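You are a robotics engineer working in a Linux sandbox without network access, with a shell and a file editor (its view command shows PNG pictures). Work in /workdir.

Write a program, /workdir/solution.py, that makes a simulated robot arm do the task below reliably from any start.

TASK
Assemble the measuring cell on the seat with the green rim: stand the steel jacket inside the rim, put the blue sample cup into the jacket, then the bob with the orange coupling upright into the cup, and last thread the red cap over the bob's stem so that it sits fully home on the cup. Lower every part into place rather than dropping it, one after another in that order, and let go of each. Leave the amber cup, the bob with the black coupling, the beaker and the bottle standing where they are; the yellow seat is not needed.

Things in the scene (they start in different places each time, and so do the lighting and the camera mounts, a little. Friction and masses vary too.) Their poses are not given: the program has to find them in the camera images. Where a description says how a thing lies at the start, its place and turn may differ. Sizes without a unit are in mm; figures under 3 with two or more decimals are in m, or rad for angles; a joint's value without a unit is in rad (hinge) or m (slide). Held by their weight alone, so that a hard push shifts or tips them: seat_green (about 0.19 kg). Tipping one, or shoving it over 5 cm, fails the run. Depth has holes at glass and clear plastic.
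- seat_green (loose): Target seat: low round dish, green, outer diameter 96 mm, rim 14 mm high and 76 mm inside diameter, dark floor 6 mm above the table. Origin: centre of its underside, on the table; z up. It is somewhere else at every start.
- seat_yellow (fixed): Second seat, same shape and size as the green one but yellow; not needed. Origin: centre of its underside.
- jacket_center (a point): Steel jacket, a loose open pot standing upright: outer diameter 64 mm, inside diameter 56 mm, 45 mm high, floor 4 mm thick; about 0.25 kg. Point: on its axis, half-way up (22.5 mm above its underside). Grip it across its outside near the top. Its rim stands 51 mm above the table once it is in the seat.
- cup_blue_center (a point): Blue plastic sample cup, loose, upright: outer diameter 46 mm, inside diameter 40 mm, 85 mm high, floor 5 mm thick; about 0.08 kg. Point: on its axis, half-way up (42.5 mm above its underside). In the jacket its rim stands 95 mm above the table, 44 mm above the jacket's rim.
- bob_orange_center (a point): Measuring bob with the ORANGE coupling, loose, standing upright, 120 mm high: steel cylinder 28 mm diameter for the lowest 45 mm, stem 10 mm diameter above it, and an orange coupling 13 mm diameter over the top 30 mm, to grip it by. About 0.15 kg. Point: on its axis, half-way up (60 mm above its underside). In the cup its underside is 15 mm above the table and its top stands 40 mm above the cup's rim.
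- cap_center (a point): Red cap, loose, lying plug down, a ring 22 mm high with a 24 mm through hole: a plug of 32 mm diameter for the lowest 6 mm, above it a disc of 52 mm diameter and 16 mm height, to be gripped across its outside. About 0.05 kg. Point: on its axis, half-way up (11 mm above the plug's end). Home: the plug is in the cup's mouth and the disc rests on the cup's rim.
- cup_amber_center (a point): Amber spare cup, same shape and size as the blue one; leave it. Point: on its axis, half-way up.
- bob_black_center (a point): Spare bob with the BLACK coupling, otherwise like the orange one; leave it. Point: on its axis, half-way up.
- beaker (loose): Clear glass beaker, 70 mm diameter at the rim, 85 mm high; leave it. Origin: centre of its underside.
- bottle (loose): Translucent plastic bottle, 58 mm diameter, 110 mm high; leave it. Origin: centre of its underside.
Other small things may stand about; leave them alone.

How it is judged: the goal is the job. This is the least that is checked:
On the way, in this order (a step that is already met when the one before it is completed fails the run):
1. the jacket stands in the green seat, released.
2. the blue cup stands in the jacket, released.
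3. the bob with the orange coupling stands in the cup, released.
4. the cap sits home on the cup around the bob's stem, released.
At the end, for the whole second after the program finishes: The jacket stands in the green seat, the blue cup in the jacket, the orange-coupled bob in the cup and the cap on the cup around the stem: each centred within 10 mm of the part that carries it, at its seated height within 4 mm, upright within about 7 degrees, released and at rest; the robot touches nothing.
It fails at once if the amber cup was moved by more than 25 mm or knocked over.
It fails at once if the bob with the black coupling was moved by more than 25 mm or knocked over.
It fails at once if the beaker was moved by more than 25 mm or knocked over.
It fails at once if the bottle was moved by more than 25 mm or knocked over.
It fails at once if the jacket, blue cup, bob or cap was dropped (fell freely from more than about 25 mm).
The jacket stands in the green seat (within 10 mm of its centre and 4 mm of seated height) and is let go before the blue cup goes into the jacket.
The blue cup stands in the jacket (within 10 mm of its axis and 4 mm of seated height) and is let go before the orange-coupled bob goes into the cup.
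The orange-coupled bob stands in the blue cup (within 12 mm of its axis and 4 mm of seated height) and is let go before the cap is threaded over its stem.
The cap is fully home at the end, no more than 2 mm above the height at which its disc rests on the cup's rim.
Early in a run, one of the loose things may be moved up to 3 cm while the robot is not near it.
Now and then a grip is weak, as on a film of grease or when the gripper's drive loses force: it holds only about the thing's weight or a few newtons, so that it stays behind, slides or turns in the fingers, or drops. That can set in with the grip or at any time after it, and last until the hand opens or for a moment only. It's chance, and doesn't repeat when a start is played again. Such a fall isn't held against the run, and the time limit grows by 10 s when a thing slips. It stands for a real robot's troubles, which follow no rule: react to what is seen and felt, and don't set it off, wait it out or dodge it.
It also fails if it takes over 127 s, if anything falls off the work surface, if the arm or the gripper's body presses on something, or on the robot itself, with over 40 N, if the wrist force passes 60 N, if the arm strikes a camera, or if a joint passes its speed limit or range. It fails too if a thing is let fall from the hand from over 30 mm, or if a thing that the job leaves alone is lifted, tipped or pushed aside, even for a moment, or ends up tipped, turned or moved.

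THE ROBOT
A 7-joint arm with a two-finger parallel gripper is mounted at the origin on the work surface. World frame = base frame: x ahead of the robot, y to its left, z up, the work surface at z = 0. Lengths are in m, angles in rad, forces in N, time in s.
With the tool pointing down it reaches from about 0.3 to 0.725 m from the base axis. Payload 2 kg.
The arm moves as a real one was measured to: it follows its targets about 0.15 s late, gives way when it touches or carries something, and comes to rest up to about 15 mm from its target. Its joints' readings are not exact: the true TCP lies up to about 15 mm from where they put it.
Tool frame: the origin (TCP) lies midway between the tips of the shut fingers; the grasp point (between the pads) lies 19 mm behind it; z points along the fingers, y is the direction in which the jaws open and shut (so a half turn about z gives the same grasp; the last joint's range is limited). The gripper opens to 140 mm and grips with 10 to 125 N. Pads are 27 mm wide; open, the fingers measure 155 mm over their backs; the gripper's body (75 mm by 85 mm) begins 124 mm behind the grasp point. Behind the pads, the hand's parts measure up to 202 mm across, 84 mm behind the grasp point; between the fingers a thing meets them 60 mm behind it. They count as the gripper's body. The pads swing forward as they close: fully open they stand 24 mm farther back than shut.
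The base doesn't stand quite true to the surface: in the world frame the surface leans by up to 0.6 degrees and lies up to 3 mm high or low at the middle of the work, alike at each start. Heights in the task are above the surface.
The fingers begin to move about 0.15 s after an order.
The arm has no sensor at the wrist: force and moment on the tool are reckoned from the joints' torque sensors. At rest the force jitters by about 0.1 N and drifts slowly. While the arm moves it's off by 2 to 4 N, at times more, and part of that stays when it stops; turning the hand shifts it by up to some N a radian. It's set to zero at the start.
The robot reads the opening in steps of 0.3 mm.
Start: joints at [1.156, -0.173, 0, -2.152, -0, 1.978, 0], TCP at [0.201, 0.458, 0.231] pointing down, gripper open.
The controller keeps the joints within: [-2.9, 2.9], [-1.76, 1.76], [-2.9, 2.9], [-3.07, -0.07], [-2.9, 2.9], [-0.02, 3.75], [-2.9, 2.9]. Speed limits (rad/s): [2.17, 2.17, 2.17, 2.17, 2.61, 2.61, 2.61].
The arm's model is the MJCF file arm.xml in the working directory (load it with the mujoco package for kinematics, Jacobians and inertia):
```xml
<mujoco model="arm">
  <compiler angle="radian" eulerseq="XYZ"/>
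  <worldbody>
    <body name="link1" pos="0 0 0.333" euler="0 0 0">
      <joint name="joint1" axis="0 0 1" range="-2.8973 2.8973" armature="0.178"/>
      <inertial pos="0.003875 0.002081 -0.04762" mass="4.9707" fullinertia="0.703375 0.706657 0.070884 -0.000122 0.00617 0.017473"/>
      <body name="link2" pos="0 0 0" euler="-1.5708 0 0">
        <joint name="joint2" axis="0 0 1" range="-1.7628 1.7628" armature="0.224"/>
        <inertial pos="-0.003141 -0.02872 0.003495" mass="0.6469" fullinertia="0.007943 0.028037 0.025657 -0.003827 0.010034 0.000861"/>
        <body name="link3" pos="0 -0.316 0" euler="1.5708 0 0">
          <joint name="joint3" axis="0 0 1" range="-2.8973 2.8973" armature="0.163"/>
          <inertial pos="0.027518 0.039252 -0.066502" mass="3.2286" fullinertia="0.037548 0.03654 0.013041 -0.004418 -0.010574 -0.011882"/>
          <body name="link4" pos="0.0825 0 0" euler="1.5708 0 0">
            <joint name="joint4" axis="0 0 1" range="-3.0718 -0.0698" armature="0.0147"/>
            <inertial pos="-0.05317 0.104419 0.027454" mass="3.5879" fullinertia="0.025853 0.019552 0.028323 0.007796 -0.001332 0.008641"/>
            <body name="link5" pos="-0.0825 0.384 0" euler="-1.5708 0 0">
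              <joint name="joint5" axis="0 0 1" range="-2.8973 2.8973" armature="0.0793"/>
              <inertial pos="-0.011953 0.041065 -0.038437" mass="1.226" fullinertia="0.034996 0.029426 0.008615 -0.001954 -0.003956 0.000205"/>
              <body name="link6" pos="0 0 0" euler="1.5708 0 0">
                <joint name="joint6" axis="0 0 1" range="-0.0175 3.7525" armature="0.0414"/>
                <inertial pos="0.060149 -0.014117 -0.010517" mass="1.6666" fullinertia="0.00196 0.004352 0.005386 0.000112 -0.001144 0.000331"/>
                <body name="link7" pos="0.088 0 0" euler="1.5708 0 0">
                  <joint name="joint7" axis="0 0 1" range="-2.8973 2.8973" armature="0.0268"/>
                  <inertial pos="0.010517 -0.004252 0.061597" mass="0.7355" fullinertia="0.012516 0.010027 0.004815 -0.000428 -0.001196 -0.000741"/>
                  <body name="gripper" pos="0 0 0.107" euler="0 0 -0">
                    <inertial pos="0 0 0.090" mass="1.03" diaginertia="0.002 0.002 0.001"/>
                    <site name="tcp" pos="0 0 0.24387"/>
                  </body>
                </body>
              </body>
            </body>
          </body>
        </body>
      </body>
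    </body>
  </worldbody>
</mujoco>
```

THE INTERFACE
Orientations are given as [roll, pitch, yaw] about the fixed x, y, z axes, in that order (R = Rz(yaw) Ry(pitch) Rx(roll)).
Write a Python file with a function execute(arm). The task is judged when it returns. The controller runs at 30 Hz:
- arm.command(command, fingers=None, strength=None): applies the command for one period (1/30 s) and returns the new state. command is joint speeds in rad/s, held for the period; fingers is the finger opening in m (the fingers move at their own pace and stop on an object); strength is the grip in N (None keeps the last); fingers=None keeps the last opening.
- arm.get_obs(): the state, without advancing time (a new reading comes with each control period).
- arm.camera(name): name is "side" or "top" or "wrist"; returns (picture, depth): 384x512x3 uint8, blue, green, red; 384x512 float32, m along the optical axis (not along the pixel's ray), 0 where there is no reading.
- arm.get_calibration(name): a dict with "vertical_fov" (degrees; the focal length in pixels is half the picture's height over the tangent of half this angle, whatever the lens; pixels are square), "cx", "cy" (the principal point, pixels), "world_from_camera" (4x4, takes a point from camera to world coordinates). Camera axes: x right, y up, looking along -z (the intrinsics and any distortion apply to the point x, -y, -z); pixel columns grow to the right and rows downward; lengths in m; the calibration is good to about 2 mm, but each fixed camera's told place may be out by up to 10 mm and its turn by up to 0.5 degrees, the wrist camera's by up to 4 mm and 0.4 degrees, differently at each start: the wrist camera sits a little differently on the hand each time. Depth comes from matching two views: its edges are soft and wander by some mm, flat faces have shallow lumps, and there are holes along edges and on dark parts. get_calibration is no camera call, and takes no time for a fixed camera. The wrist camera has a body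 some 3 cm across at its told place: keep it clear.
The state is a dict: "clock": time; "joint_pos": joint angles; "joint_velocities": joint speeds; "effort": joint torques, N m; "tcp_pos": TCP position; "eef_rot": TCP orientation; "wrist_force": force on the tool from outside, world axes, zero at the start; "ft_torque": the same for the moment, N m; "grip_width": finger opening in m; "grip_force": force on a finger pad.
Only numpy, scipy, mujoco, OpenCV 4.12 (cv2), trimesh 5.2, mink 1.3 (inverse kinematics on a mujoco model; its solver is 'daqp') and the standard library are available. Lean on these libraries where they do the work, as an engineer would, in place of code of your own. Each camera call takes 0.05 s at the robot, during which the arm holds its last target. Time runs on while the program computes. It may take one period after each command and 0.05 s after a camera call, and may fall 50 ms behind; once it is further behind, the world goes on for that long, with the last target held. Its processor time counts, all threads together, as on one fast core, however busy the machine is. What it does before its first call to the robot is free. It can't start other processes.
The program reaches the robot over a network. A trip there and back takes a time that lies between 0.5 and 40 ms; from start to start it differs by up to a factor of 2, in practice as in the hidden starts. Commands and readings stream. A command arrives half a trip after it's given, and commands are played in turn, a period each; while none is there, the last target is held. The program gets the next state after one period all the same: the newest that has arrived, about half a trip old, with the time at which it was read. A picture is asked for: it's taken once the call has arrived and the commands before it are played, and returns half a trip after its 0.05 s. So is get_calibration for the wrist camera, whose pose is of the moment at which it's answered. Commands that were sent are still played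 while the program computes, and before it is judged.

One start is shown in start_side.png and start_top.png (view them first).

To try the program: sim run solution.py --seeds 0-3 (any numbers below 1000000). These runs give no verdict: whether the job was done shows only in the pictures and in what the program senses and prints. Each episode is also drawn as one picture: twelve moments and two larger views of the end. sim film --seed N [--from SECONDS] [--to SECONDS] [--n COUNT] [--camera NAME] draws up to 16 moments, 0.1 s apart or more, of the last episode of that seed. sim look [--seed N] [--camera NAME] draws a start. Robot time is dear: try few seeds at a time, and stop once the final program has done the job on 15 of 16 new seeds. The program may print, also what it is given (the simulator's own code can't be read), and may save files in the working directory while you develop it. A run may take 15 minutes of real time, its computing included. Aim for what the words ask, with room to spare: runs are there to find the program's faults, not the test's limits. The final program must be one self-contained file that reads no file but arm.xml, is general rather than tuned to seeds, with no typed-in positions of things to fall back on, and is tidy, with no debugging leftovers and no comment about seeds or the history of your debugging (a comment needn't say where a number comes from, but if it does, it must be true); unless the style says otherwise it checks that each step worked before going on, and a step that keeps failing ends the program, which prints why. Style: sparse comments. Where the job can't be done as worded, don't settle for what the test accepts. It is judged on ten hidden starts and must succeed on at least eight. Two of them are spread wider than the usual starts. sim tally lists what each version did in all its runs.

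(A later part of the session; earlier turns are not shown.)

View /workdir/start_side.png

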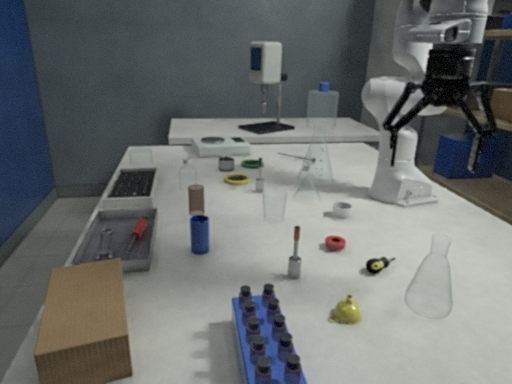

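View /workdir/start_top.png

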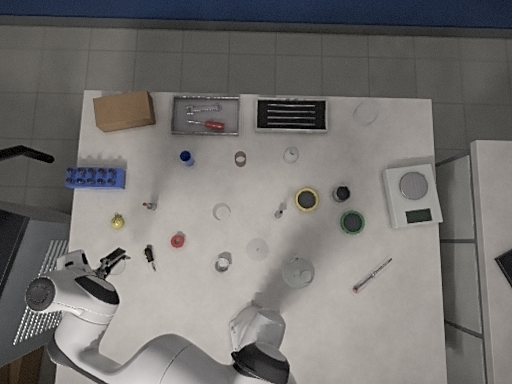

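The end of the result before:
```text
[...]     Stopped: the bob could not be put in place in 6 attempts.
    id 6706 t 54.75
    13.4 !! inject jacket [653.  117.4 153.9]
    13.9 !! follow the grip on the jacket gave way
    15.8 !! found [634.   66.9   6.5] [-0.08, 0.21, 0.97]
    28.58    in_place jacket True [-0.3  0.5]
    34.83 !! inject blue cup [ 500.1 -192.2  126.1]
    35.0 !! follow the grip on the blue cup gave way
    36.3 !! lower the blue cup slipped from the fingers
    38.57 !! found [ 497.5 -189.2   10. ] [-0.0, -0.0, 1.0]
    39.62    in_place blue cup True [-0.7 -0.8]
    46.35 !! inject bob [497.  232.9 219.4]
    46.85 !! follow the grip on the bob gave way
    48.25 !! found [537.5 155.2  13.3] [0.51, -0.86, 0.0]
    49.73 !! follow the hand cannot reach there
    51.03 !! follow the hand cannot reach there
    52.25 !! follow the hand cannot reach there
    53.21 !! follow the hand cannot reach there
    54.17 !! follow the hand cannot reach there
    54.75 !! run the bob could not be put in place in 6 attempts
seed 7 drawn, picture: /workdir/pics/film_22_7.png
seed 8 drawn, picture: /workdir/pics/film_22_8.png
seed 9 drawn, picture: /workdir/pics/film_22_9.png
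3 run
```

```bash
cd /workdir; grep -E "route|place|pick" data/r4624.txt data/r6706.txt; python -c "
exec(open('dev.py').read())
a=[mapim(loadr(k)[m]) for k in (4624,6706) for m in ('map','map2')];cv2.imwrite('m.png',grid(a,2))"; sim film --seed 7 --from 17.3 --to 20.3 --n 12; sim film --seed 9 --from 47.3 --to 49 --n 16
```

View /workdir/m.png

View /workdir/pics/film_22_7.png

```text
data/r4624.txt:5.78 pick jacket
data/r4624.txt:5.78    route [0. 0.] 269
data/r4624.txt:11.64 pick jacket
data/r4624.txt:11.64    route [0. 0.] 95
data/r4624.txt:15.53 place jacket
data/r4624.txt:15.53    route [0. 0.] 283
data/r6706.txt:5.84 pick jacket
data/r6706.txt:5.84    route [0. 0.] 189
data/r6706.txt:11.45 place jacket
data/r6706.txt:11.45    route [0. 0.] 153
data/r6706.txt:15.8 pick jacket
data/r6706.txt:15.8    route [0. 0.] 139
data/r6706.txt:20.7 place jacket
data/r6706.txt:20.7    route [-40. -30.] 153
data/r6706.txt:23.85    route [0. 0.] 99
data/r6706.txt:28.58    in_place jacket True [-0.3  0.5]
data/r6706.txt:28.58 pick blue cup
data/r6706.txt:28.58    route [0. 0.] 135
data/r6706.txt:33.05 place blue cup
data/r6706.txt:33.05    route [0. 0.] 129
data/r6706.txt:35.0    route [0. 0.] 129
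data/r6706.txt:38.57    route [0. 0.] 149
data/r6706.txt:39.62    in_place blue cup True [-0.7 -0.8]
data/r6706.txt:39.62 pick bob
data/r6706.txt:39.62    route [-40.   0.] 170
data/r6706.txt:44.4 place bob
data/r6706.txt:44.4    route [0. 0.] 218
data/r6706.txt:48.25 pick bob
data/r6706.txt:48.25    route [0. 0.] 139
data/r6706.txt:50.3 pick bob
data/r6706.txt:50.3    route [0. 0.] 49
data/r6706.txt:51.62 pick bob
data/r6706.txt:51.62    route [0. 0.] 49
data/r6706.txt:52.81 pick bob
data/r6706.txt:52.81    route [0. 0.] 49
data/r6706.txt:53.77 pick bob
data/r6706.txt:53.77    route [0. 0.] 49
data/r6706.txt:54.75 !! run the bob could not be put in place in 6 attempts
picture: /workdir/pics/part_0_7.png
picture: /workdir/pics/part_1_9.png
```

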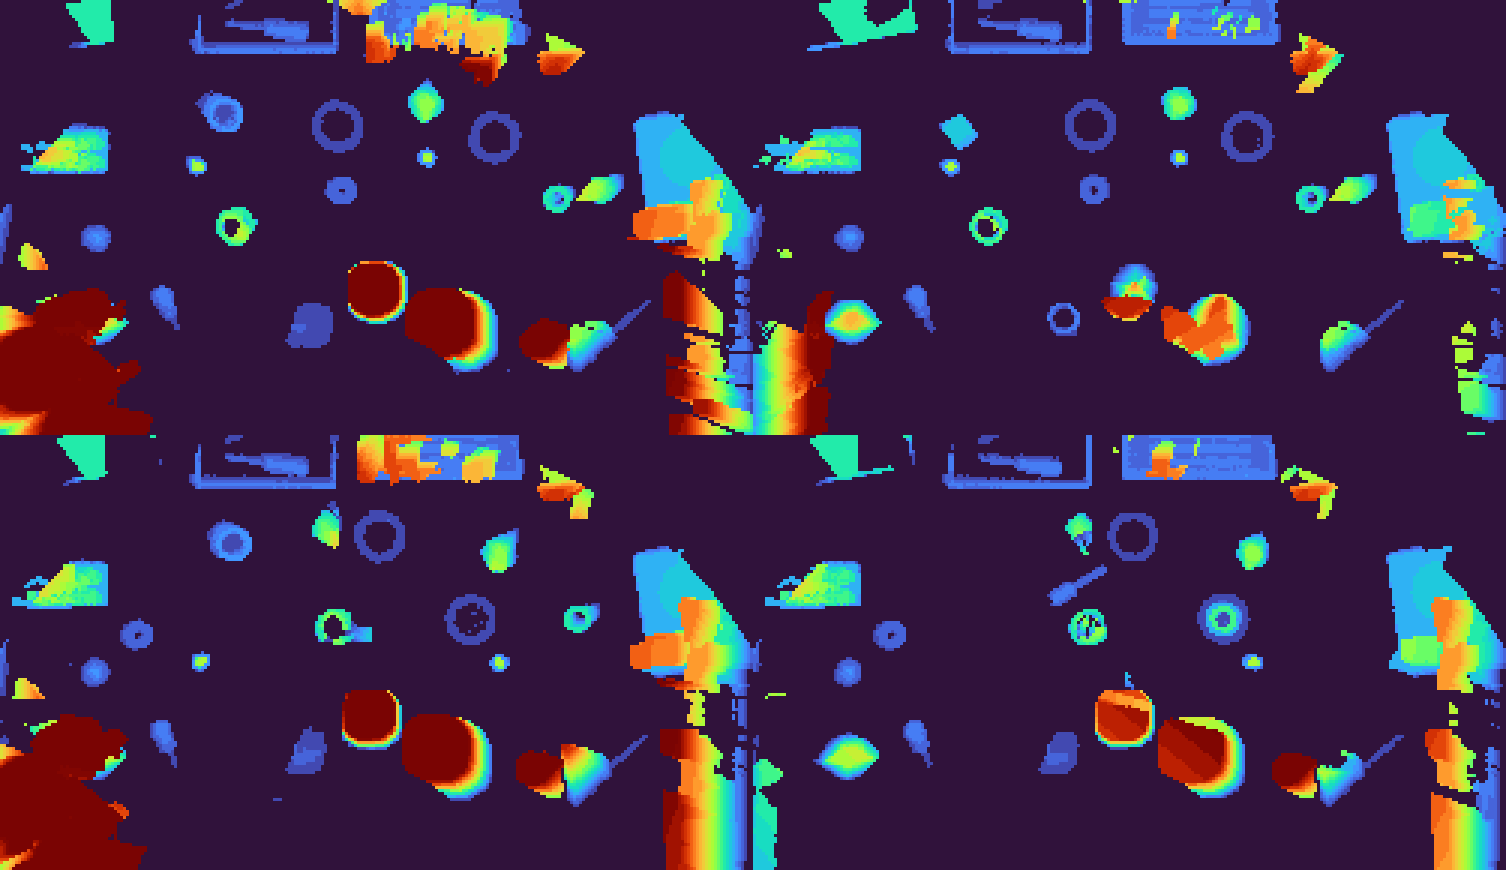

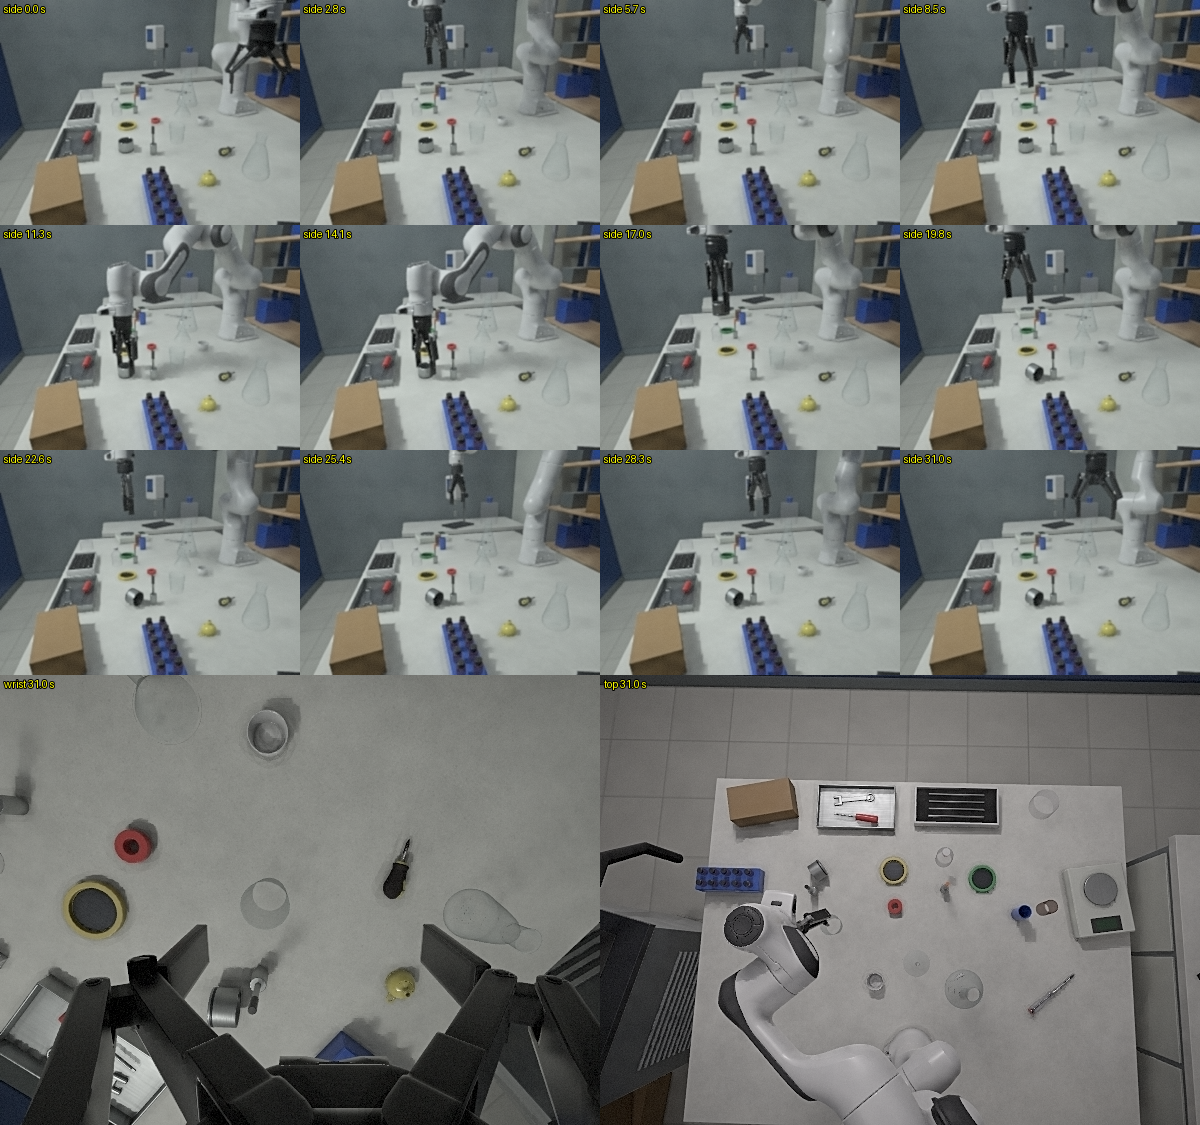

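View /workdir/pics/part_1_9.png

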